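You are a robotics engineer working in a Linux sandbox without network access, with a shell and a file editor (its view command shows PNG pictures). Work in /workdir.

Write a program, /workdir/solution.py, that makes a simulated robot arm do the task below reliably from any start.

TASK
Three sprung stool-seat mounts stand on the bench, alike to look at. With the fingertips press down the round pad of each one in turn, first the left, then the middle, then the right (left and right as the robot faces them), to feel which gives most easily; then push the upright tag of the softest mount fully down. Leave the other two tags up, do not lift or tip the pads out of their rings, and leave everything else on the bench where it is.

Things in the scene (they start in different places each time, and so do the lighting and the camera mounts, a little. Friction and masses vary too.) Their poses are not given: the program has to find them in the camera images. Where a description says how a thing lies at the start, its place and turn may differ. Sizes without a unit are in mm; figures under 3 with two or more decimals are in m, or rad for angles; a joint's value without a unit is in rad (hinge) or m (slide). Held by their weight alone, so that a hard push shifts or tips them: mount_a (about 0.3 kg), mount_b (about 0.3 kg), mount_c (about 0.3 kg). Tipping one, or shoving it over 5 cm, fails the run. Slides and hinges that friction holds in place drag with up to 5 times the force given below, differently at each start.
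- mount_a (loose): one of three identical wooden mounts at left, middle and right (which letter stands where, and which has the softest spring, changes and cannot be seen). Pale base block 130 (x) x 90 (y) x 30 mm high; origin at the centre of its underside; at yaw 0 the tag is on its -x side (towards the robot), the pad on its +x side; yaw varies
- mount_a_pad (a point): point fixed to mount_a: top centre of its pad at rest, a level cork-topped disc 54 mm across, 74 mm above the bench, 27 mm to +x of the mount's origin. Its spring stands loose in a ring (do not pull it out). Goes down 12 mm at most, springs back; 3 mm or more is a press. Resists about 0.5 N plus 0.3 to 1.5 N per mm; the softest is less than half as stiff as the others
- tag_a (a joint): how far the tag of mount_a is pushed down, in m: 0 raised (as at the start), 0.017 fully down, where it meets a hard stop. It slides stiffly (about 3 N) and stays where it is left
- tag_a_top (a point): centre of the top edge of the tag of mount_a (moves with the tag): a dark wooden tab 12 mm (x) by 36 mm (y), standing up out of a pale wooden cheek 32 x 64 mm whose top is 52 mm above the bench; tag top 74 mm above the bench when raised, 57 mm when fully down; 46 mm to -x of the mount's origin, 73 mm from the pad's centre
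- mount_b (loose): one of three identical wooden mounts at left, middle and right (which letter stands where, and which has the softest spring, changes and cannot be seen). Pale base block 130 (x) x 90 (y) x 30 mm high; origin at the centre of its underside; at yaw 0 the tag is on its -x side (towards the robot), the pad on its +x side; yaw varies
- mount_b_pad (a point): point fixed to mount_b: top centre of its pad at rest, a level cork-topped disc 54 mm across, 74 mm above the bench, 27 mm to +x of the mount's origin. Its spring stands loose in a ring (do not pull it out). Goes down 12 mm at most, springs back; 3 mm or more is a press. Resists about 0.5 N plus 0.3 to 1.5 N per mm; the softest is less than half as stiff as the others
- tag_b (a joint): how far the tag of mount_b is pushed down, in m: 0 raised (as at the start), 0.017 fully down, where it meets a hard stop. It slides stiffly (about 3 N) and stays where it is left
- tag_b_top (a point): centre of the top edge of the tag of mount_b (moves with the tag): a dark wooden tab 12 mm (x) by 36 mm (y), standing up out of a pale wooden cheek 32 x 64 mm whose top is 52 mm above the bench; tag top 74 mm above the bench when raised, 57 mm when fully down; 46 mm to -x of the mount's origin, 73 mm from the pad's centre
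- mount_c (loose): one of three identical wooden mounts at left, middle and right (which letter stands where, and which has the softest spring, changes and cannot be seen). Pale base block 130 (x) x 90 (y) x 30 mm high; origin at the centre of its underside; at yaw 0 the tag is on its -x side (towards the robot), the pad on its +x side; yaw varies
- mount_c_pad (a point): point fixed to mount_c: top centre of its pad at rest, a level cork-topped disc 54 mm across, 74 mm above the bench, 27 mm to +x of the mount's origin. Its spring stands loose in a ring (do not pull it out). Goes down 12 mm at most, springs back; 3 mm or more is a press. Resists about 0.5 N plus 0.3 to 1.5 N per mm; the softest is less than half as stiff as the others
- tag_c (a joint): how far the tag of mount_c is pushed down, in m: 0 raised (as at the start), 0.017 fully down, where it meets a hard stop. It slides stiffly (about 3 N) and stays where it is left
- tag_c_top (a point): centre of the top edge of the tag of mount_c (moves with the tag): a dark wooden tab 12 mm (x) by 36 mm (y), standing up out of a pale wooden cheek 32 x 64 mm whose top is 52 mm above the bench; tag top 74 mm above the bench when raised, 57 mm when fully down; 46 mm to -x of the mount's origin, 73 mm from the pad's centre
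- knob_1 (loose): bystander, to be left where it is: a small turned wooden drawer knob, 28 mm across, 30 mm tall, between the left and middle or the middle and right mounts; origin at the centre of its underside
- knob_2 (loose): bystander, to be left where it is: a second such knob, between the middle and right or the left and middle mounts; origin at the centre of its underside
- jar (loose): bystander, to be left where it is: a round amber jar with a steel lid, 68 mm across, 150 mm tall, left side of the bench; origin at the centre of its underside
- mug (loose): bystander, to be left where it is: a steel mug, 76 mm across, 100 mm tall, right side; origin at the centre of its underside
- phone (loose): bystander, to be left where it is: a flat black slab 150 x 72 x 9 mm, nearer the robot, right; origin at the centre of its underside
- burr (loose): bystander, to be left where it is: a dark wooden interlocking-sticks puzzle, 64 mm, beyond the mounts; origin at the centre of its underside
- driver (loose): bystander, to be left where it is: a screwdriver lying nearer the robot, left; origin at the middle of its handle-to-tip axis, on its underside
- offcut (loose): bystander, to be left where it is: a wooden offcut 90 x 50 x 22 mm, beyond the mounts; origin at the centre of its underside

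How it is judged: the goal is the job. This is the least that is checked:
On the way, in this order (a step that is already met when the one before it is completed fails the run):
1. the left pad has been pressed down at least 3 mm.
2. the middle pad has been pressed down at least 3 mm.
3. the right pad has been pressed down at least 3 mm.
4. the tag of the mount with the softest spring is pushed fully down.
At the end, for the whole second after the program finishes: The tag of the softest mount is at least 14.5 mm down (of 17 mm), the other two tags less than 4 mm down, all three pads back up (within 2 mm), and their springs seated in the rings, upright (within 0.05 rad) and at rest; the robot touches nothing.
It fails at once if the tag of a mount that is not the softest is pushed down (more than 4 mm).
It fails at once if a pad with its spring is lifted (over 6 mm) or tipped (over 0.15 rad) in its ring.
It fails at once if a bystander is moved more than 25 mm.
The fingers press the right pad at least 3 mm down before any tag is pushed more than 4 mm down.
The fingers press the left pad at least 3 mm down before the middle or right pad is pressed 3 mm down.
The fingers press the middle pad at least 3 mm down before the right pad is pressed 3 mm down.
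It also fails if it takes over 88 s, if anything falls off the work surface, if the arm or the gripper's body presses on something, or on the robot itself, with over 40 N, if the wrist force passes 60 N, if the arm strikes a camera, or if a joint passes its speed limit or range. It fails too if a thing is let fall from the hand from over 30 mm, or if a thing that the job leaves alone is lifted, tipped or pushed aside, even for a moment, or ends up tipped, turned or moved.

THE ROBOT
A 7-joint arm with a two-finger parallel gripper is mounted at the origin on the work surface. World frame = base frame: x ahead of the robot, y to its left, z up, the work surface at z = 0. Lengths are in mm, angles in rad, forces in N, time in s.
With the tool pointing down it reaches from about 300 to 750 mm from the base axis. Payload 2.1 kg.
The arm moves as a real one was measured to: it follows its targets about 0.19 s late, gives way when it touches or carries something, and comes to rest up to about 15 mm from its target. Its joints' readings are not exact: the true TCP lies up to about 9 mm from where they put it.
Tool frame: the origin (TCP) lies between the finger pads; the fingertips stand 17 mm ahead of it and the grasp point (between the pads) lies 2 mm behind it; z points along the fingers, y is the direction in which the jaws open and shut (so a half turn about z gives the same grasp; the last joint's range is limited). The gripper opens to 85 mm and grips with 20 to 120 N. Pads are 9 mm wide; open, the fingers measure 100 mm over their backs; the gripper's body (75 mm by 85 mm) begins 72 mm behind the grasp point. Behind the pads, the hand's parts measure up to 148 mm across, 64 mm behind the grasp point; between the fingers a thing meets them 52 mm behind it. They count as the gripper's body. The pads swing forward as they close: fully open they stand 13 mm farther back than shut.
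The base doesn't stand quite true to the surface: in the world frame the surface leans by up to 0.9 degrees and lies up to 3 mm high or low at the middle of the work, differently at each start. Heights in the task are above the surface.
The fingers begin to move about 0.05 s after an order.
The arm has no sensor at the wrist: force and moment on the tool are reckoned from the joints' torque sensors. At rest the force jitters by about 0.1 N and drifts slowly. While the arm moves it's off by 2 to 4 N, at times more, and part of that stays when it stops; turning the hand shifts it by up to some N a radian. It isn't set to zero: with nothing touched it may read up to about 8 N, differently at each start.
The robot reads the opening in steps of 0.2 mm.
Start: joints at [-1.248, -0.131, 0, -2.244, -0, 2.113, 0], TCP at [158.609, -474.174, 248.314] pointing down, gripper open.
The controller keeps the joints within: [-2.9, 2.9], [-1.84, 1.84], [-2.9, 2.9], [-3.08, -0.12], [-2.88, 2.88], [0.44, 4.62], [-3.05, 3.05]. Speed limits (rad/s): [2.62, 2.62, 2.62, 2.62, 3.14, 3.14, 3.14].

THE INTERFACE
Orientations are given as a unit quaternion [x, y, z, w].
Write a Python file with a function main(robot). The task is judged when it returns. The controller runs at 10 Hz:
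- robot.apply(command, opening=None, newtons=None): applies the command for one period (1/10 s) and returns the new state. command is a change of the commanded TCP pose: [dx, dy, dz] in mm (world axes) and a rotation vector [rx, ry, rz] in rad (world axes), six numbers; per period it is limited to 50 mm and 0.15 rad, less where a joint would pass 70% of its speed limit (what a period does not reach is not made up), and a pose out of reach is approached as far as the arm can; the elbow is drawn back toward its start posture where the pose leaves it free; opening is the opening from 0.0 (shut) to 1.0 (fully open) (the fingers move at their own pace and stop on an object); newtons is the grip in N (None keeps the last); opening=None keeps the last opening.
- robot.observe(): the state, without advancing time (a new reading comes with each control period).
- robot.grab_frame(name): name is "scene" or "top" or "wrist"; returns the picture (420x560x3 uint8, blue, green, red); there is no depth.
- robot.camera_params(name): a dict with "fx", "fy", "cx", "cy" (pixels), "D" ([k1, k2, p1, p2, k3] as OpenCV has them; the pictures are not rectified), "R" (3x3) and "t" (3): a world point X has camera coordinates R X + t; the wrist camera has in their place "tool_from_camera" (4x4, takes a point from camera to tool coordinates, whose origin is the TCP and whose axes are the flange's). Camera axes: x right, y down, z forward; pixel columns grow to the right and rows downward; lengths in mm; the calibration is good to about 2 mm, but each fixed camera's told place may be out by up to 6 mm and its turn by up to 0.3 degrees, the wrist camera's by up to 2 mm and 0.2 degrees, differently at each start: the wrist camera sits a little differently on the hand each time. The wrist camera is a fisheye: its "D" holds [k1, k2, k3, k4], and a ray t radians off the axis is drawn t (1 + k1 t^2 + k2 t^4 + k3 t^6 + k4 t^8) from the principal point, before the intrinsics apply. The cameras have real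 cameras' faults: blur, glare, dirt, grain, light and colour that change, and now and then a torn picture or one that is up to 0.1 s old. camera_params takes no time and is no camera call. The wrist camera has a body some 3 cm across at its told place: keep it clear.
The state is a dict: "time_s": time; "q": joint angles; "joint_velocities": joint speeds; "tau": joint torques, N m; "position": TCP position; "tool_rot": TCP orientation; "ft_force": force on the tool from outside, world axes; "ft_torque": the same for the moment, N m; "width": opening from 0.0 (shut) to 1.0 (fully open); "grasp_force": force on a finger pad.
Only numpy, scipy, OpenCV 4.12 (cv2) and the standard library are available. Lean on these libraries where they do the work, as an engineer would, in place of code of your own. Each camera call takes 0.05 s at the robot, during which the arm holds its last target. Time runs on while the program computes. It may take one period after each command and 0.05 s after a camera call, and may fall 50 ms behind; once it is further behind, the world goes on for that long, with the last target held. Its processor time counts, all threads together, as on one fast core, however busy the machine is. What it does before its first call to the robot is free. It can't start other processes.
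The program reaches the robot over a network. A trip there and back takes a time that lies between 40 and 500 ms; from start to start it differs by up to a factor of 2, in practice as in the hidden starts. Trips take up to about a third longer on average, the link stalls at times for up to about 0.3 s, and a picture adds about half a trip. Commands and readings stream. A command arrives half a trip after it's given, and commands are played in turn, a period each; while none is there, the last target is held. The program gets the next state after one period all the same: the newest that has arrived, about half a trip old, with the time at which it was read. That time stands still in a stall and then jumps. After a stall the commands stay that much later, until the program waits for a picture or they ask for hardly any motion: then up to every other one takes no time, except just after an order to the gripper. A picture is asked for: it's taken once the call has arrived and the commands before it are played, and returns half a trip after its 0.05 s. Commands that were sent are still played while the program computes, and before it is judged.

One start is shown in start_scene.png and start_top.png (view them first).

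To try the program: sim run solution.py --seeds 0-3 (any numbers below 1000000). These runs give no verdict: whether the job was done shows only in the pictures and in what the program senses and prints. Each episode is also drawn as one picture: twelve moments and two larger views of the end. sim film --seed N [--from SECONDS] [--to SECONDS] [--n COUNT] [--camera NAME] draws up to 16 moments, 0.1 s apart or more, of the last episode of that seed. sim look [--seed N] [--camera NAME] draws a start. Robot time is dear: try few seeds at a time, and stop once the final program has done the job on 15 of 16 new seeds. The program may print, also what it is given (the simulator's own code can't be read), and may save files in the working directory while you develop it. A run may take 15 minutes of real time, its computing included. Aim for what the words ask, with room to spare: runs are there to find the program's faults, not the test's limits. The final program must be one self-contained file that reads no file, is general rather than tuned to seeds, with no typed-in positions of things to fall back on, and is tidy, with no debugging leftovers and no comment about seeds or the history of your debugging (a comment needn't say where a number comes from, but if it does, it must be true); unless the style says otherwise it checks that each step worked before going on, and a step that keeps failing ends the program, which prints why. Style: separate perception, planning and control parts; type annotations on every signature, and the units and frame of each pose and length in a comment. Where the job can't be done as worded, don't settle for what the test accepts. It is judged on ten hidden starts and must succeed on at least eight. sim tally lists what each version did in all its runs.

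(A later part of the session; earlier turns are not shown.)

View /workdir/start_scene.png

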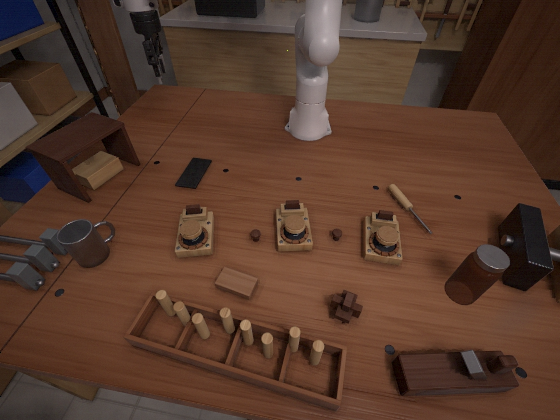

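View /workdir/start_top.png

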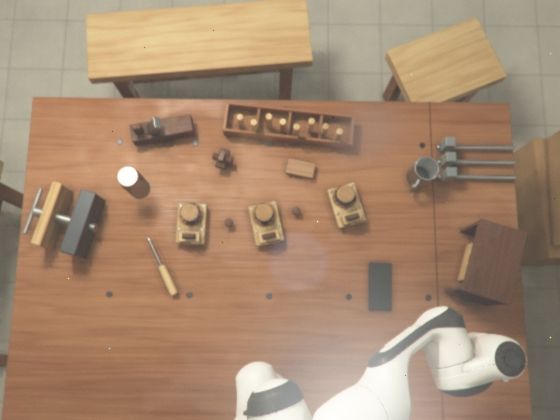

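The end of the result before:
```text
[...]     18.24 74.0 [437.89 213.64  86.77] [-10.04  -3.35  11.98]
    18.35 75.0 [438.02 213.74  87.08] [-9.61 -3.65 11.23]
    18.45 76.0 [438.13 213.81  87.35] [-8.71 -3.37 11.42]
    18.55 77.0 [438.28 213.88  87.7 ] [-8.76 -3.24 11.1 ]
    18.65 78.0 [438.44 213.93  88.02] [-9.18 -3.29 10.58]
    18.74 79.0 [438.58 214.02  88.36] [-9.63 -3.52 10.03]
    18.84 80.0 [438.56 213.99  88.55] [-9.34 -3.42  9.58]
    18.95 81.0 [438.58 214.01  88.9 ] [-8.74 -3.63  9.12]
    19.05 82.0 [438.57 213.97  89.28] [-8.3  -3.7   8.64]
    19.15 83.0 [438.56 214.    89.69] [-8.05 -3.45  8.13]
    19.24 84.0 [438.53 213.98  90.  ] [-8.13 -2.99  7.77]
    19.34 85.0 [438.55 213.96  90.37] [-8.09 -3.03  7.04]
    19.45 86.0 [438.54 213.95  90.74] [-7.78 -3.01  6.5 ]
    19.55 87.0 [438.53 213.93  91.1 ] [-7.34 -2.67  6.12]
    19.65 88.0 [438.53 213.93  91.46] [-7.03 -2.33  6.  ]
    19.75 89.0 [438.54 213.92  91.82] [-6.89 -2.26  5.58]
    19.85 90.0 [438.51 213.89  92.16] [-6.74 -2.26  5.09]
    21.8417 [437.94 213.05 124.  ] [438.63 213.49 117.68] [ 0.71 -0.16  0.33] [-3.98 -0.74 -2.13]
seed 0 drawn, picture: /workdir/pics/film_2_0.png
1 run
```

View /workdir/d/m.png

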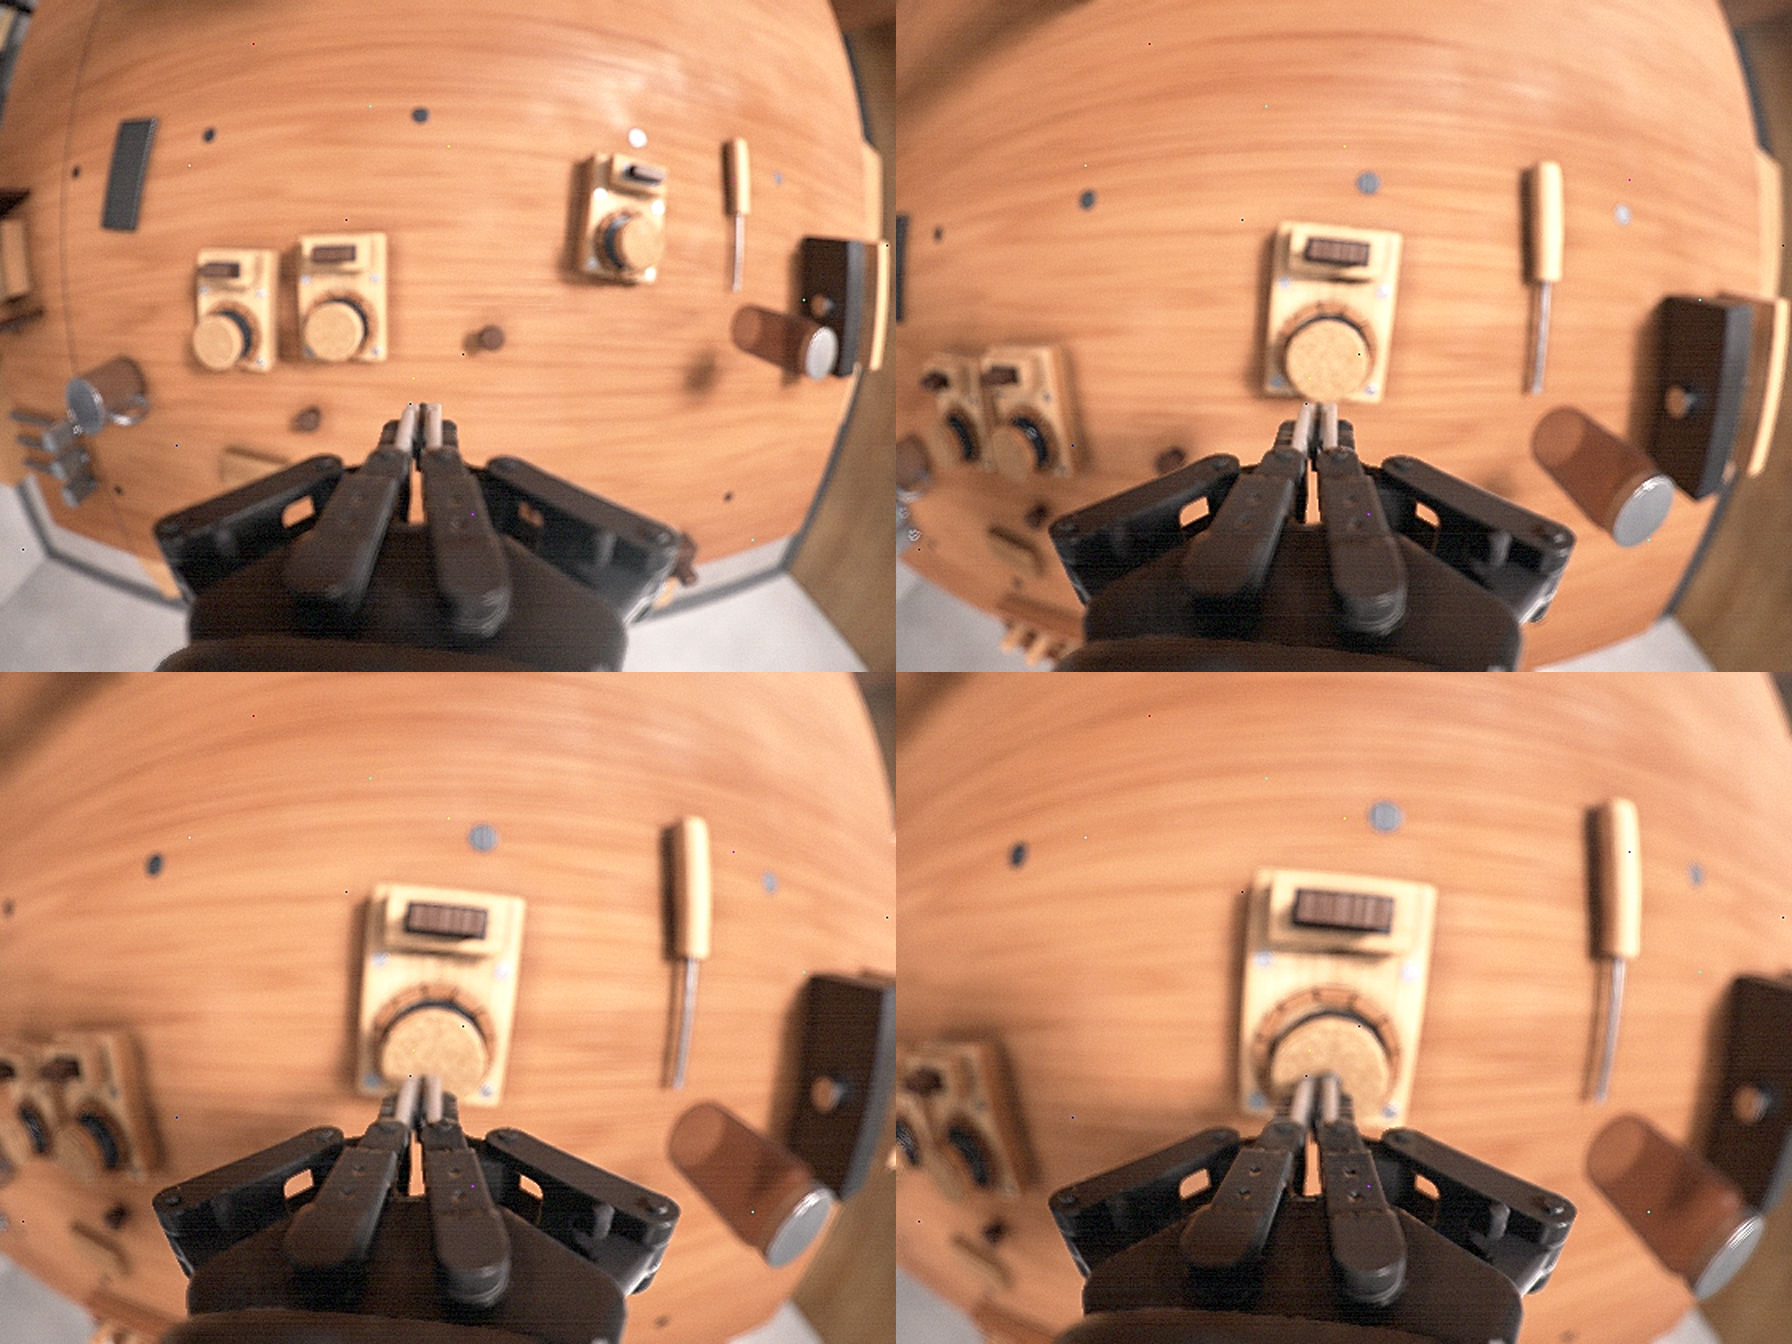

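```bash
cd /workdir; cat > e2.py <<'E'
import pickle,glob
def main(robot):
    N=("scene","top","wrist")
    d={n:(robot.camera_params(n),[robot.grab_frame(n) for _ in range(3)]) for n in N[:2]}
    print(robot.observe()['time_s'])
    k=int(abs(d['top'][0]['t'][0])*1e4)
    pickle.dump(d,open(f'd/fix_{k}.pk','wb'));print(k)
E
sim run e2.py --seeds 0-11 | grep -v -e peaks -e printed | paste -s;python3 -c "
import cv2,numpy as np
z=lambda f,x,y,w:cv2.resize(cv2.imread(f)[y:y+w,x:x+w],(600,600),interpolation=cv2.INTER_CUBIC)
a=[z('d/e1_2.png',200,125,140),z('d/e1_1.png',335,85,110),z('d/e1_4.png',190,110,180),z('start_scene.png',255,190,75),z('d/e0_scene.png',185,165,100),z('start_top.png',235,190,65)]
cv2.imwrite('d/m.png',np.vstack([np.hstack(a[:3]),np.hstack(a[3:])]))"
```

View /workdir/d/m.png

```text
seed 0: ran (2.0 s)	    0.6833	    316242	seed 1: ran (2.0 s)	    0.675	    5966	seed 2: ran (2.15 s)	    0.825	    421929	seed 3: ran (1.97 s)	    0.6583	    224614	seed 4: ran (2.08 s)	    0.7583	    540792	seed 5: ran (2.14 s)	    0.8167	    245596	seed 6: ran (2.21 s)	    0.875	    457563	seed 7: ran (2.24 s)	    0.9083	    586827	seed 8: ran (2.02 s)	    0.7	    555028	seed 9: ran (2.23 s)	    0.8917	    63436	seed 10: ran (2.01 s)	    0.6917	    501408	seed 11: ran (2.16 s)	    0.8333	    101814	12 run
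```

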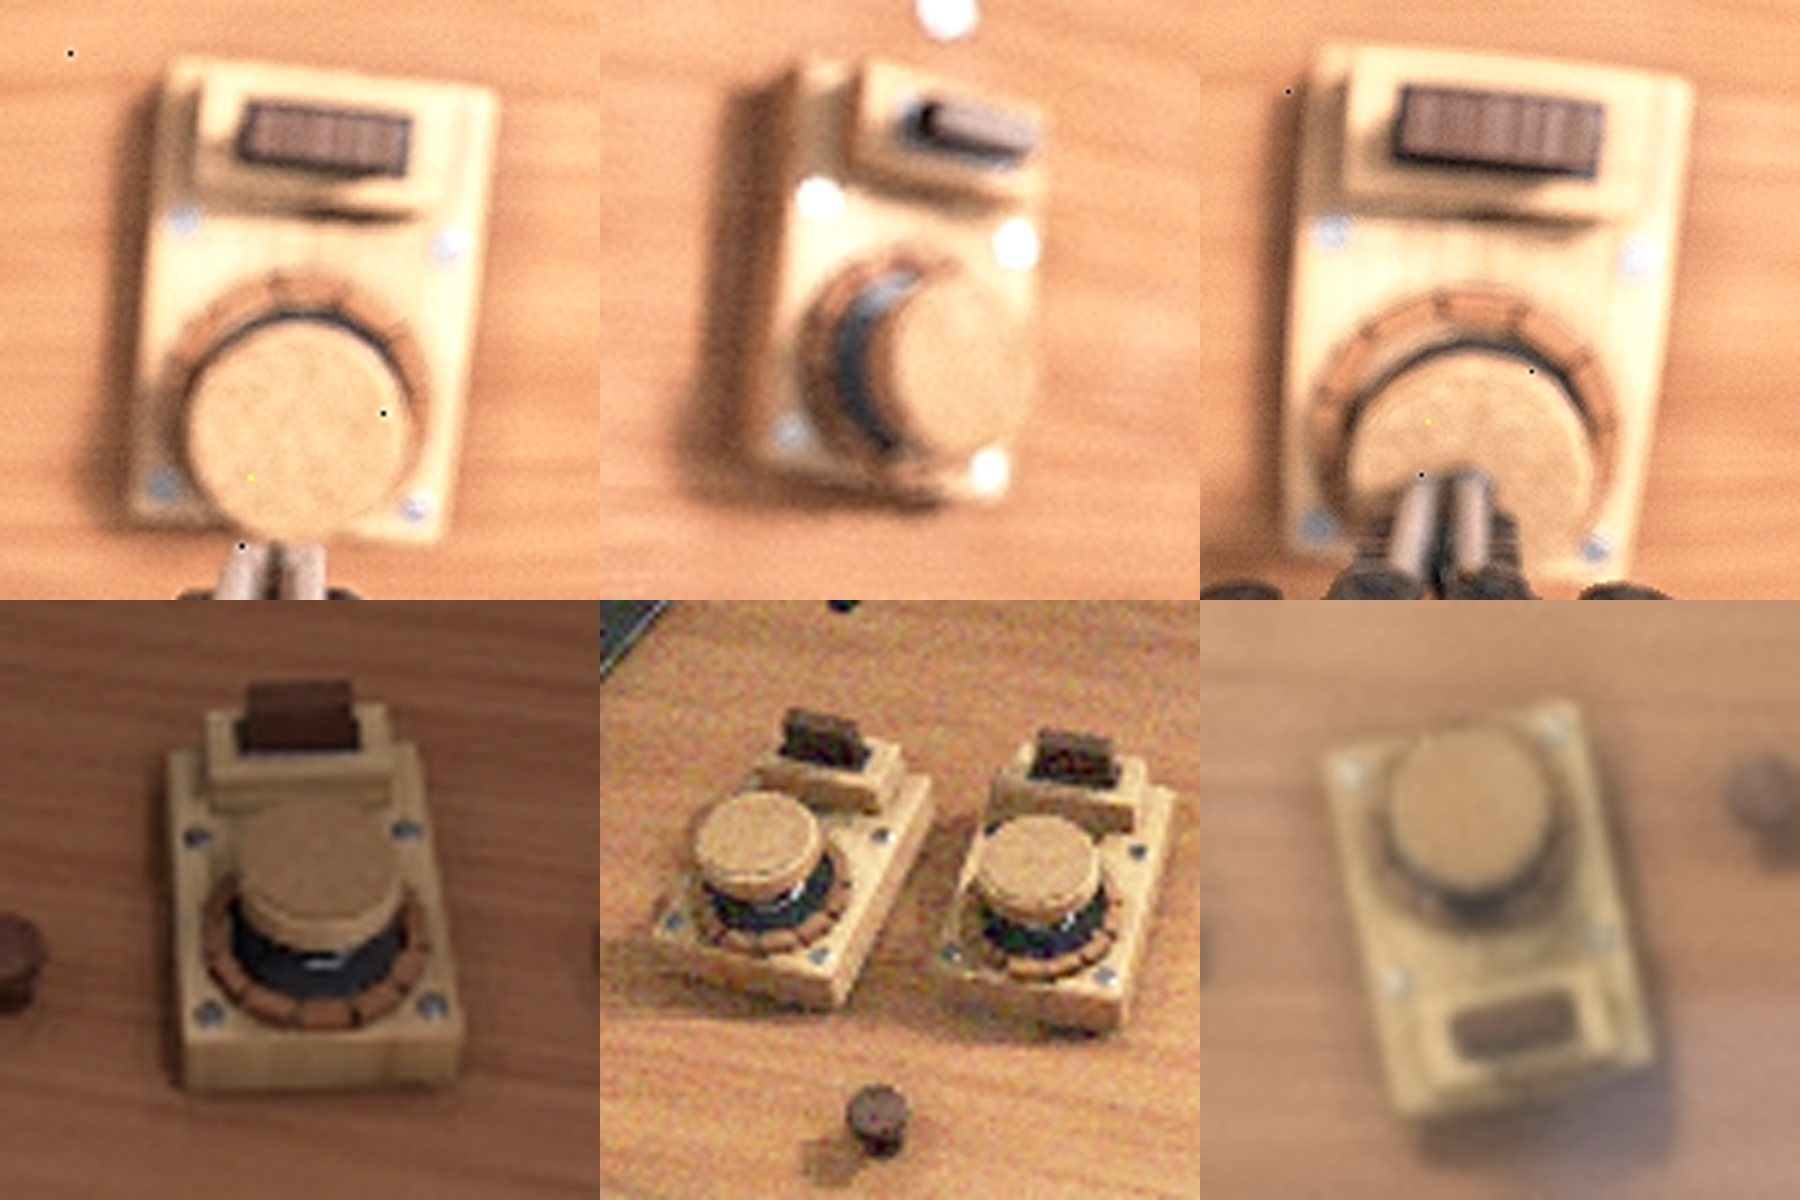

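```bash
cd /workdir; cat > perc.py <<'E'
"""Feel three sprung pads, left to right, and push down the tag of the softest.

Units: mm, rad, N and s. Frames:
  world  the robot's base: x ahead, y to the left, z up
  tool   origin at the TCP, z along the fingers, y along the jaws' travel
  mount  origin at the centre of a mount's underside, +x from tag to pad, z up
"""
from dataclasses import dataclass
from typing import Any, Callable, Optional

import cv2
import numpy as np
from scipy.optimize import least_squares
from scipy.spatial.transform import Rotation
from scipy.stats import theilslopes

Array = np.ndarray


class StepFailed(Exception):
    """A step did not work, retries included; the message says why."""


# ----------------------------------------------------------------------------
# The mount
# ----------------------------------------------------------------------------

PAD_TOP = np.array([27.0, 0.0, 74.0])   # mm, mount frame, at rest
TAG_TOP = np.array([-46.0, 0.0, 74.0])  # mm, mount frame, raised
TAG_STROKE = 17.0                       # mm, along the mount's -z


@dataclass(frozen=True)
class Mount:
    origin: Array          # mm, world frame
    yaw: float             # rad, about world z
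    tag_down: float = 0.0  # mm, along the mount's -z

    def to_world(self, points: Array) -> Array:
        """Points in mm, from the mount frame to the world frame."""
        return Rotation.from_euler("z", self.yaw).apply(points) + self.origin


# ----------------------------------------------------------------------------
# Perception: a drawing of the mount is matched to the pictures
# ----------------------------------------------------------------------------

def box(x: float, length: float, width: float, bottom: float, top: float) -> Array:
    """Corners of a block centred on (x, 0), lower ones first; mm, mount frame."""
    return np.array([[x + i * length / 2, j * width / 2, z] for z in (bottom, top)
                     for i, j in ((-1, -1), (1, -1), (1, 1), (-1, 1))])


def disc(x: float, radius: float, bottom: float, top: float) -> Array:
    """Rim points of a cylinder centred on (x, 0), lower ones first; mm, mount frame."""
    return np.array([[x + radius * np.cos(a), radius * np.sin(a), z] for z in (bottom, top)
                     for a in np.linspace(0, 2 * np.pi, 32, endpoint=False)])


# Convex parts from the bench upwards (mm, mount frame), with the rough BGR
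# colour of their sides and of their top. The tag comes last.
PARTS = [
    (box(0, 130, 90, 0, 30), (85, 125, 160), (125, 180, 215)),           # base
    (disc(PAD_TOP[0], 39, 30, 36), (55, 80, 115), (80, 115, 165)),       # ring
    (box(TAG_TOP[0], 32, 64, 30, 52), (85, 125, 160), (125, 180, 215)),  # cheek
    (disc(PAD_TOP[0], 30, 36, 40), (45, 42, 42), (55, 50, 50)),          # spring foot
    (disc(PAD_TOP[0], 22, 40, 62), (50, 48, 48), (50, 48, 48)),          # spring
    (box(TAG_TOP[0], 17, 41, 52, 52), (50, 48, 55), (50, 48, 55)),       # slot
    (disc(PAD_TOP[0], 27, 62, 74), (75, 110, 145), (110, 160, 200)),     # pad
    (box(TAG_TOP[0], 12, 36, 52, 74), (40, 42, 60), (65, 72, 100)),      # tag
]
BENCH_COLOUR = (80, 115, 170)
PALETTE = np.array([BENCH_COLOUR] + [c for part in PARTS for c in part[1:]], np.float32)
OVERSAMPLE = 3  # drawing pixels to a picture pixel


@dataclass(frozen=True)
class View:
    """A picture without lens distortion, and the pinhole camera that goes with it."""
    image: Array        # BGR, float32
    matrix: Array       # intrinsics, px
    rotation: Array     # world axes to camera axes
    translation: Array  # mm, the world origin in the camera frame

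    def project(self, points: Array) -> Array:
        """Pixels (column, row) of points given in mm, world frame."""
        rays = (points @ self.rotation.T + self.translation) @ self.matrix.T
        return rays[..., :2] / rays[..., 2:]

    def on_bench(self, pixels: Array) -> Array:
        """Where the rays of pixels (column, row) meet z = 0; mm, world frame."""
        eye = -self.rotation.T @ self.translation
        rays = np.insert(pixels, 2, 1, axis=-1) @ np.linalg.inv(self.matrix).T @ self.rotation
        return eye - rays * eye[2] / rays[..., 2:]

    def crop(self, mount: Mount, margin: int) -> "View":
        """The part of the view that shows the mount, with a margin in px."""
        pixels = self.project(mount.to_world(np.vstack([part[0] for part in PARTS])))
        size = np.array(self.image.shape[1::-1])
        low = np.clip(pixels.min(0).astype(int) - margin, 0, size - 8)
        high = np.clip(pixels.max(0).astype(int) + margin + 2, low + 8, size)
        matrix = self.matrix.copy()
        matrix[:2, 2] -= low
        return View(self.image[low[1]:high[1], low[0]:high[0]], matrix, self.rotation, self.translation)


def intrinsics(params: dict) -> Array:
    """The camera matrix, px."""
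    return np.array([[params["fx"], 0, params["cx"]], [0, params["fy"], params["cy"]], [0, 0, 1]])


def merge(frames: list[Array]) -> Array:
    """The median of three frames, which drops a torn one and some of the grain."""
    a, b, c = frames
    return np.maximum(np.minimum(a, b), np.minimum(np.maximum(a, b), c)).astype(np.float32)


def fixed_view(frames: list[Array], params: dict) -> View:
    """The view of a fixed camera."""
    matrix = intrinsics(params)
    image = cv2.undistort(merge(frames), matrix, np.asarray(params["D"], float))
    return View(image, matrix, np.asarray(params["R"]), np.asarray(params["t"]))


def wrist_view(frames: list[Array], params: dict, position: Array, turn: Rotation) -> View:
    """The view of the wrist camera, for a TCP position (mm) and turn in the world frame."""
    matrix = intrinsics(params)
    image = cv2.fisheye.undistortImage(merge(frames), matrix, np.asarray(params["D"], float), Knew=matrix)
    mounting = np.array(params["tool_from_camera"])
    rotation = (turn.as_matrix() @ mounting[:3, :3]).T
    return View(image, matrix, rotation, -rotation @ (position + turn.apply(mounting[:3, 3])))


def draw_faces(view: View, mount: Mount) -> Array:
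    """An oversampled map of the view that holds, for each pixel, its row of the palette."""
    faces = np.zeros(np.array(view.image.shape[:2]) * OVERSAMPLE, np.uint8)
    shapes = [part[0].copy() for part in PARTS]
    shapes[-1][4:, 2] -= mount.tag_down
    pixels = (view.project(mount.to_world(np.vstack(shapes))) + 0.5) * OVERSAMPLE - 0.5
    outlines = np.split(np.round(pixels * 16).astype(np.int32), np.cumsum([len(s) for s in shapes])[:-1])
    for index, outline in enumerate(outlines):
        cv2.fillConvexPoly(faces, cv2.convexHull(outline), 2 * index + 1, shift=4)
        cv2.fillConvexPoly(faces, outline[len(outline) // 2:], 2 * index + 2, shift=4)
    return faces


def shade(faces: Array, palette: Array) -> Array:
    """A map of faces coloured, shrunk to picture size and blurred like a camera's picture."""
    table = np.zeros((256, 1, palette.shape[1]), np.float32)
    table[:len(palette), 0] = palette
    image = cv2.LUT(cv2.merge([faces] * palette.shape[1]), table)
    size = (faces.shape[1] // OVERSAMPLE, faces.shape[0] // OVERSAMPLE)
    return cv2.GaussianBlur(cv2.resize(image, size, interpolation=cv2.INTER_AREA), (0, 0), 1.0)


def features(image: Array, reach: float) -> Array:
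    """Brightness and yellowness, less their mean over `reach` px, which removes uneven light."""
    channels = cv2.transform(image, np.array([[0.25, 0.5, 0.25], [-0.8, 2.2, -1.2]]))
    return cv2.GaussianBlur(channels, (0, 0), 0.7) - cv2.GaussianBlur(channels, (0, 0), reach)


def pixel_size(view: View, mount: Mount) -> float:
    """The length in mm that one pixel covers at the mount."""
    return float((view.rotation @ mount.origin + view.translation)[2] / view.matrix[0, 0])


def search(view: View, guess: Mount, yaws: Array) -> tuple[Array, Array, Array]:
    """Slide drawings of the mount, one for each yaw (rad, world), over the view.

    Returns three maps: the best correlation, its yaw, and the mount's origin (mm, world frame).
    """
    reach = 20 / pixel_size(view, guess)
    half = int(88 / pixel_size(view, guess))
    matrix = view.matrix.copy()
    matrix[:2, 2] += half - view.project(guess.origin + [0, 0, 40])
    stamp = View(np.zeros((2 * half + 1, 2 * half + 1, 3)), matrix, view.rotation, view.translation)
    seen = features(view.image, reach)
    scores = np.array([
        cv2.matchTemplate(seen, features(shade(draw_faces(stamp, Mount(guess.origin, yaw)), PALETTE), reach),
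                          cv2.TM_CCOEFF_NORMED)
        for yaw in yaws])
    rows, columns = np.indices(scores.shape[1:])
    pixels = np.dstack([columns, rows]) + stamp.project(guess.origin * [1, 1, 0])
    return scores.max(0), yaws[scores.argmax(0)], view.on_bench(pixels)


def mismatch(view: View, seen: Array, mount: Mount, palette: Array, reach: float) -> Array:
    """The features seen less those of the drawn mount, both scaled to unit length."""
    drawn = features(shade(draw_faces(view, mount), palette), reach)
    return (seen / (np.linalg.norm(seen) + 1e-6) - drawn / (np.linalg.norm(drawn) + 1e-6)).ravel()


def colours_seen(view: View, mount: Mount) -> Array:
    """The palette that explains the view best, drawn weakly towards the rough one."""
    shares = shade(draw_faces(view, mount), np.eye(len(PALETTE))).reshape(-1, len(PALETTE)).astype(float)
    pixels = view.image.reshape(-1, 3)
    prior = PALETTE * pixels.mean(0) / (shares @ PALETTE).mean(0)
    weight = 0.002 * len(pixels)
    return np.linalg.solve(shares.T @ shares + weight * np.eye(len(PALETTE)), shares.T @ pixels + weight * prior)


def refine(view: View, guess: Mount, fit_height: bool) -> tuple[Mount, float]:
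    """Fit the mount's pose to the view. Returns it and the correlation with the rough drawing."""
    size = pixel_size(view, guess)
    view = view.crop(guess, margin=6)
    reach = 3.0  # px
    seen = features(view.image, reach)
    steps = np.array([0.5 * size, 0.5 * size, 0.012 * size, 3.0])[:4 if fit_height else 3]

    def moved(change: Array) -> Mount:
        """The guess moved in x, y (mm), yaw (rad) and z (mm), world frame, counted in steps."""
        x, y, yaw, z = np.append(change * steps, 0.0)[:4]
        return Mount(guess.origin + [x, y, z], guess.yaw + yaw, guess.tag_down)

    def residual(change: Array, palette: Array) -> Array:
        return mismatch(view, seen, moved(change), palette, reach).astype(float)

    def slopes(change: Array, palette: Array) -> Array:
        return np.column_stack([residual(change + d / 2, palette) - residual(change - d / 2, palette)
                                for d in np.eye(len(steps))])

    best = np.zeros(len(steps))
    for _ in range(2):
        best = least_squares(residual, best, slopes, args=(colours_seen(view, moved(best)),),
                             method="dogbox", x_scale=4.0, ftol=3e-3, max_nfev=5).x
    return moved(best), float(1 - np.sum(residual(best, PALETTE) ** 2) / 2)
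E
cat > t1.py <<'E'
from perc import *
import perc,pickle,time
cv2.setNumThreads(1)
np.set_printoptions(precision=2,suppress=True,linewidth=200)
P,log,fr=pickle.load(open('d/e1.pk','rb'))
V=[wrist_view([im]*3,P['wrist'],s['position'],Rotation.from_quat(s['tool_rot'])) for im,s in fr]
d=pickle.load(open('d/fix_316242.pk','rb'))
V=V[:3]+[fixed_view(d[n][1],d[n][0]) for n in ('scene','top')]
out=[]
for i,v in enumerate(V):
    g=Mount(np.array([411.,213,0]),0.)
    t=time.process_time()
    s,y,o=search(v.crop(g,int(60/pixel_size(v,g))),g,np.arange(-.3,.31,.1));k=np.unravel_index(s.argmax(),s.shape)
    t1=time.process_time()
    m,c=refine(v,Mount(o[k],y[k]),i<3);print(s[k],y[k],o[k],m,c,t1-t,time.process_time()-t1)
    w=v.crop(m,6);r=shade(draw_faces(w,m),colours_seen(w,m))
    out.append(np.vstack([cv2.resize(a,(330,400),interpolation=cv2.INTER_CUBIC) for a in (w.image,r,128+(w.image-r))]))
cv2.imwrite('d/m.png',np.hstack(out).clip(0,255).astype('u1'))
E
OMP_NUM_THREADS=1 python3 t1.py
```

View /workdir/d/m.png

```text
0.62804985 -0.09999999999999998 [415.05 210.77   0.  ] Mount(origin=array([413.88, 211.11,  -0.95]), yaw=np.float64(-0.08806193468491426), tag_down=0.0) 0.5322243753184407 0.025863100000000028 0.058507564999999984
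0.6840646 -0.09999999999999998 [414.5  216.86   0.  ] Mount(origin=array([413.72, 216.16,   3.46]), yaw=np.float64(-0.09416265042596818), tag_down=0.0) 0.682348321971721 0.03305345599999998 0.07343636600000003
0.65323794 -0.09999999999999998 [412.53 219.33   0.  ] Mount(origin=array([412.08, 218.11,   5.3 ]), yaw=np.float64(-0.0926794361267231), tag_down=0.0) 0.6016139291178837 0.04720698600000006 0.13577829499999994
0.68187094 -0.09999999999999998 [388.9  224.78   0.  ] Mount(origin=array([389.62, 223.57,   0.  ]), yaw=np.float64(-0.0912207143099418), tag_down=0.0) 0.6779985750552419 0.010007697000000038 0.019018825000000072
0.6793134 -0.09999999999999998 [411.77 224.43   0.  ] Mount(origin=array([409.58, 222.84,   0.  ]), yaw=np.float64(-0.09806891663575092), tag_down=0.0) 0.7188219915741602 0.009137866999999966 0.023335348000000034
```

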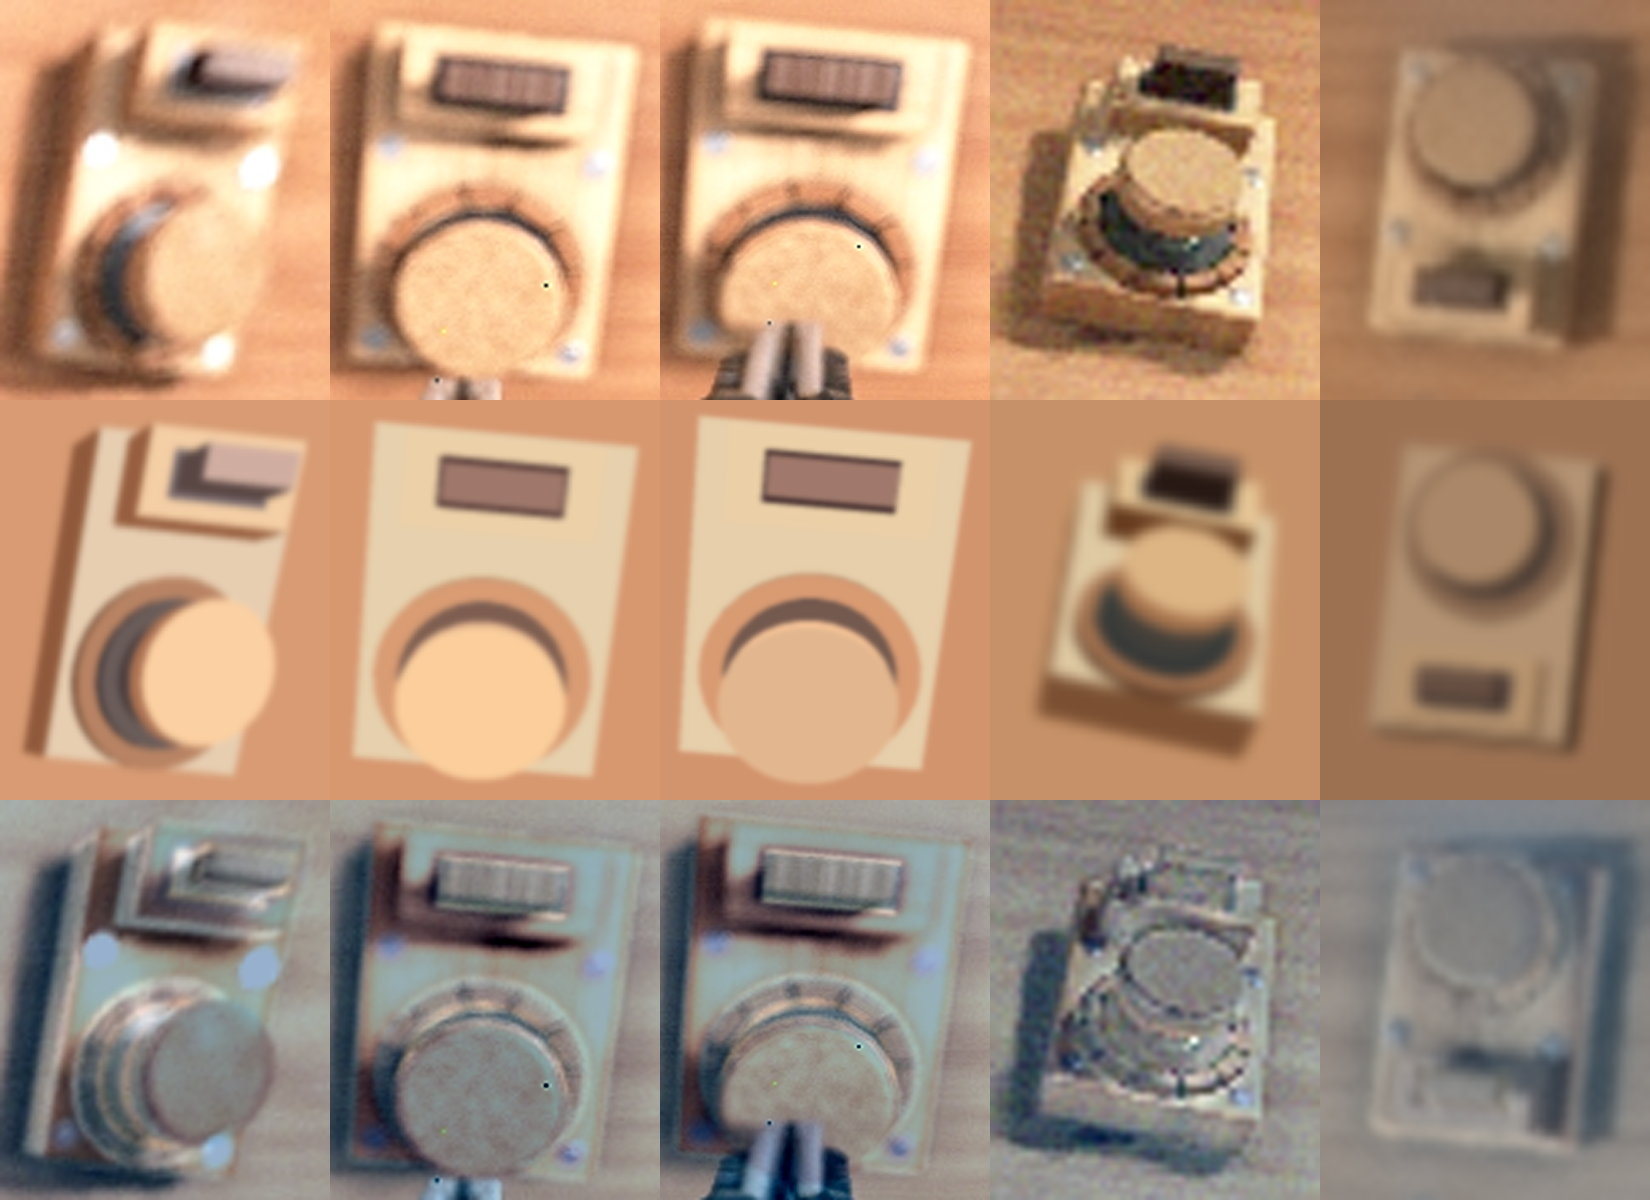

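```bash
cd /workdir; cat >> perc.py <<'E'


REACH = (300.0, 750.0)  # mm from the base axis, with the tool pointing down
MIN_MATCH = 0.35        # least correlation at which a mount counts as seen


def find_near(view: View, guess: Mount, radius: float, fit_height: bool) -> tuple[Mount, float]:
    """The mount within `radius` mm of the guess, and how well it matches."""
    window = view.crop(guess, int((radius + 45) / pixel_size(view, guess)))
    scores, yaws, origins = search(window, guess, guess.yaw + np.array([-0.1, 0.0, 0.1]))
    peak = np.unravel_index(scores.argmax(), scores.shape)
    return refine(view, Mount(origins[peak], yaws[peak]), fit_height)


def find_mounts(top: View, scene: View) -> list[tuple[Mount, float]]:
    """Likely mounts in reach, best first: found in the top view, scored in both views."""
    ahead = Mount(np.array([np.mean(REACH), 0.0, 0.0]), 0.0)
    scores, yaws, origins = search(top, ahead, np.linspace(-np.pi, np.pi, 30, endpoint=False))
    distance = np.linalg.norm(origins, axis=-1)
    scores[(distance < REACH[0]) | (distance > REACH[1]) | (origins[..., 0] < 0)] = -1
    found = []
    for _ in range(6):
        peak = np.unravel_index(scores.argmax(), scores.shape)
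        mount, match = refine(top, Mount(origins[peak], yaws[peak]), fit_height=False)
        second = find_near(scene, mount, 30.0, fit_height=False)
        print(round(scores[peak],2),mount.origin,round(mount.yaw,2),round(match,2),round(second[1],2),second[0].origin-mount.origin)
        found.append((mount, (match + second[1]) / 2))
        scores[np.linalg.norm(origins - origins[peak], axis=-1) < 80] = -1
    return sorted(found, key=lambda item: -item[1])
E
cat > t2.py <<'E'
from perc import *
import pickle,time,glob
cv2.setNumThreads(1)
np.set_printoptions(precision=0,suppress=True,linewidth=200)
for f in glob.glob('d/fix_*.pk'):
    d=pickle.load(open(f,'rb'));t=time.process_time()
    r=find_mounts(*[fixed_view(d[n][1],d[n][0]) for n in ('top','scene')]);print(f,time.process_time()-t)
E
OMP_NUM_THREADS=1 python3 t2.py
cat > kin.py <<'E'
import numpy as np
from scipy.spatial.transform import Rotation as Ro
def fk(q,L):
    T=np.eye(4);ax=[]
    for (a,d,al),t in zip([(0,.333,0),(0,0,-1),(0,.316,1),(.0825,0,1),(-.0825,.384,-1),(0,0,1),(.088,0,1)],q):
        A=np.eye(4);A[:3,:3]=Ro.from_euler('XZ',[al*np.pi/2,t]).as_matrix();A[:3,3]=[a,0,0]+A[:3,2]*d;T=T@A;ax.append((T[:3,2],T[:3,3]))
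    p=T[:3,3]+T[:3,2]*L
    return p,T[:3,:3],np.array([np.r_[np.cross(z,p-o),z] for z,o in ax]).T
def C(q,L,kx=400):
    J=fk(q,L)[2];Jf=fk(q,.107)[2]
    return (J@np.linalg.inv(np.diag([40,30,50,25,35,25,10.])+Jf.T@np.diag([kx]*3+[15]*3)@Jf)@J.T)[:3,:3]*1e3
if __name__=='__main__':
    import pickle;np.set_printoptions(precision=3,suppress=True)
    P,log,fr=pickle.load(open('d/e1.pk','rb'));s=fr[3][1];q=s['q'].copy()
    L=np.linalg.norm(fk(q,0)[0]-s['position']/1e3);print(L,fk(q,L)[0],s['position'])
    for kx in(400,750):print(np.linalg.inv(C(q,L,kx)),C(q,L,kx))
    for x in (.4,.5,.6,.7):
        for i in range(50):
            p,R,J=fk(q,L);q+=.5*np.linalg.pinv(J)@np.r_[np.array([x,0,.09])-p,0,0,0]
        print(x,np.linalg.inv(C(q,L))[2],C(q,L)[2])
E
python3 kin.py
```

```text
0.72 [491. -36.   0.] 0.38 0.77 0.72 [ 11. -11.   0.]
0.7 [459. 268.   0.] -0.34 0.78 0.57 [  9. -13.   0.]
0.62 [ 483. -290.    0.] -0.46 0.72 0.68 [11. -7.  0.]
0.41 [ 400. -252.    0.] 2.74 0.32 0.33 [13. -5.  0.]
0.36 [374. 297.   0.] 2.86 0.26 0.19 [ 24. -26.   0.]
0.35 [404. -62.   0.] -2.96 0.26 0.35 [ 11. -20.   0.]
d/fix_5966.pk 0.9826968170000001
0.78 [571. 191.   0.] -0.01 0.82 0.8 [8. 1. 0.]
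0.7 [664. -81.   0.] -0.32 0.81 0.65 [6. 3. 0.]
0.67 [ 440. -326.    0.] -0.2 0.65 0.45 [7. 6. 0.]
0.41 [309. 271.   0.] -0.86 0.15 0.15 [28.  4.  0.]
0.36 [579. -58.   0.] 2.95 0.29 0.38 [ 5. 10.  0.]
0.35 [479. 190.   0.] -3.06 0.33 0.21 [49.  2.  0.]
d/fix_555028.pk 0.897211371
0.74 [482.  38.   0.] 0.2 0.76 0.61 [1. 3. 0.]
0.61 [457. 267.   0.] -0.16 0.63 0.64 [-1.  2.  0.]
0.59 [ 500. -298.    0.] 0.1 0.61 0.69 [1. 6. 0.]
0.38 [367. 285.   0.] 2.88 0.25 0.39 [-2.  3.  0.]
0.35 [392.  29.   0.] -3.11 0.28 0.2 [27.  3.  0.]
0.33 [  53. -658.    0.] 2.32 0.06 0.15 [-80. -59.   0.]
d/fix_457563.pk 0.86485251
0.81 [486. 201.   0.] -0.19 0.79 0.74 [10. -5.  0.]
0.73 [535. -60.   0.] -0.19 0.75 0.48 [ 6. -2.  0.]
0.72 [ 459. -271.    0.] -0.66 0.72 0.5 [ 6. -0.  0.]
0.39 [334. 360.   0.] 1.91 0.12 0.26 [ 30. -26.   0.]
0.36 [445. -53.   0.] -3.14 0.28 0.33 [6. 7. 0.]
0.36 [ 693. -164.    0.] -0.2 0.28 0.11 [42. 15.  0.]
d/fix_101814.pk 1.052417359
0.74 [557. -77.   0.] -0.03 0.79 0.75 [5. 7. 0.]
0.67 [ 569. -251.    0.] -0.07 0.78 0.71 [4. 9. 0.]
0.64 [429. 230.   0.] 0.18 0.71 0.61 [7. 5. 0.]
0.37 [312. 343.   0.] 1.68 0.13 0.28 [ 23. -15.   0.]
0.37 [ 473. -569.    0.] 3.01 0.2 0.12 [97. 12.  0.]
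0.36 [ 279. -454.    0.] 2.07 0.13 0.16 [83. 76.  0.]
d/fix_224614.pk 0.8484796729999999
0.68 [ 582. -126.    0.] 0.19 0.74 0.72 [2. 4. 0.]
0.67 [525. 147.   0.] -0.22 0.74 0.68 [-1.  3.  0.]
0.57 [ 567. -315.    0.] -0.3 0.58 0.67 [1. 7. 0.]
0.38 [436. 168.   0.] 2.94 0.27 0.2 [23. -4.  0.]
0.36 [ 496. -152.    0.] -2.75 0.24 0.14 [40. 18.  0.]
0.36 [ 478. -283.    0.] 2.79 0.28 0.35 [2. 4. 0.]
d/fix_501408.pk 1.091697141
0.66 [501. -75.   0.] -0.01 0.79 0.65 [-13.  -4.   0.]
0.64 [409. 223.   0.] -0.11 0.71 0.68 [-20.   1.   0.]
0.64 [ 513. -201.    0.] -0.1 0.75 0.63 [-13.  -3.  -0.]
0.36 [318. 435.   0.] 1.71 -0.12 0.13 [ 54. -71.   0.]
0.34 [586.  74.   0.] 0.12 0.36 0.16 [30.  1.  0.]
0.34 [119. 489.   0.] -2.94 0.06 0.12 [15. 45.  0.]
d/fix_316242.pk 0.8909031069999997
0.78 [544.  23.   0.] 0.22 0.83 0.73 [ 1. -2.  0.]
0.69 [490. 301.   0.] 0.09 0.82 0.64 [-4. -1.  0.]
0.64 [ 458. -229.    0.] -0.63 0.75 0.62 [ 7. -1.  0.]
0.36 [ 389. -170.    0.] 2.37 0.26 0.33 [ 2. -5.  0.]
0.36 [282. 383.   0.] -1.05 0.1 0.16 [38. 34.  0.]
0.34 [ 273. -453.    0.] 2.07 0.08 0.09 [ 77. -25.   0.]
d/fix_245596.pk 0.9095976910000001
0.71 [ 547. -251.    0.] 0.41 0.75 0.7 [-9.  3.  0.]
0.68 [615. -83.   0.] 0.32 0.78 0.75 [-8.  1.  0.]
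0.63 [621. 119.   0.] -0.27 0.74 0.71 [-9.  1.  0.]
0.35 [334. 305.   0.] -2.33 0.19 0.15 [34. 31.  0.]
0.35 [ 204. -705.    0.] 0.18 0.08 0.2 [ 42. -22.   0.]
0.34 [542. 149.   0.] 2.72 0.23 0.17 [ 6. -9.  0.]
d/fix_63436.pk 0.9025982849999998
0.72 [549. -23.   0.] 0.36 0.77 0.72 [-2.  4. -0.]
0.72 [544. 233.   0.] -0.03 0.72 0.7 [-4.  5.  0.]
0.68 [ 656. -214.    0.] -0.03 0.78 0.71 [-2.  3. -0.]
0.39 [320. 384.   0.] -1.05 0.09 0.16 [ 9. 10.  0.]
0.35 [ 220. -700.    0.] 0.12 0.11 0.14 [-75. -66.   0.]
0.35 [300. 204.   0.] -1.47 0.05 0.19 [ 47. -12.   0.]
d/fix_586827.pk 0.8670476469999997
0.69 [ 548. -103.    0.] -0.63 0.74 0.63 [-3.  5.  0.]
0.67 [412. 308.   0.] -0.37 0.75 0.69 [-10.   2.   0.]
0.66 [ 451. -331.    0.] -0.56 0.74 0.61 [-0. 12.  0.]
0.38 [536.  87.   0.] 2.9 0.28 0.12 [ 81. -21.   0.]
0.36 [ 400. -634.    0.] -3.07 0.1 0.23 [18. 43.  0.]
0.36 [ 687. -208.    0.] 1.72 0.35 0.24 [32. 23.  0.]
d/fix_421929.pk 0.9440120160000003
0.68 [497.  -6.   0.] -0.37 0.72 0.36 [-3.  1.  0.]
0.68 [ 598. -229.    0.] 0.14 0.66 0.69 [-2.  2.  0.]
0.64 [555. 242.   0.] -0.4 0.73 0.75 [-3.  3.  0.]
0.42 [ 508. -242.    0.] -2.91 0.33 0.21 [38.  7.  0.]
0.37 [469. 263.   0.] -3.24 0.27 0.14 [44. 19.  0.]
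0.36 [326. 366.   0.] -1.67 0.1 0.21 [6. 2. 0.]
d/fix_540792.pk 1.0981585450000004
0.2814259999999999 [0.437 0.213 0.085] [437.182 213.316  85.25 ]
[[ 0.445  0.005 -0.199]
 [ 0.005  0.439 -0.095]
 [-0.199 -0.095  0.686]] [[2.588 0.137 0.769]
 [0.137 2.354 0.366]
 [0.769 0.366 1.732]]
[[ 0.605 -0.038 -0.22 ]
 [-0.038  0.67  -0.105]
 [-0.22  -0.105  1.039]] [[1.809 0.166 0.4  ]
 [0.166 1.533 0.19 ]
 [0.4   0.19  1.066]]
0.4 [-0.328 -0.068  0.877] [0.974 0.116 1.513]
0.5 [-0.216 -0.043  0.678] [0.832 0.119 1.748]
0.6 [-0.162 -0.024  0.579] [0.717 0.088 1.932]
0.7 [-0.136 -0.013  0.525] [0.623 0.059 2.066]
```

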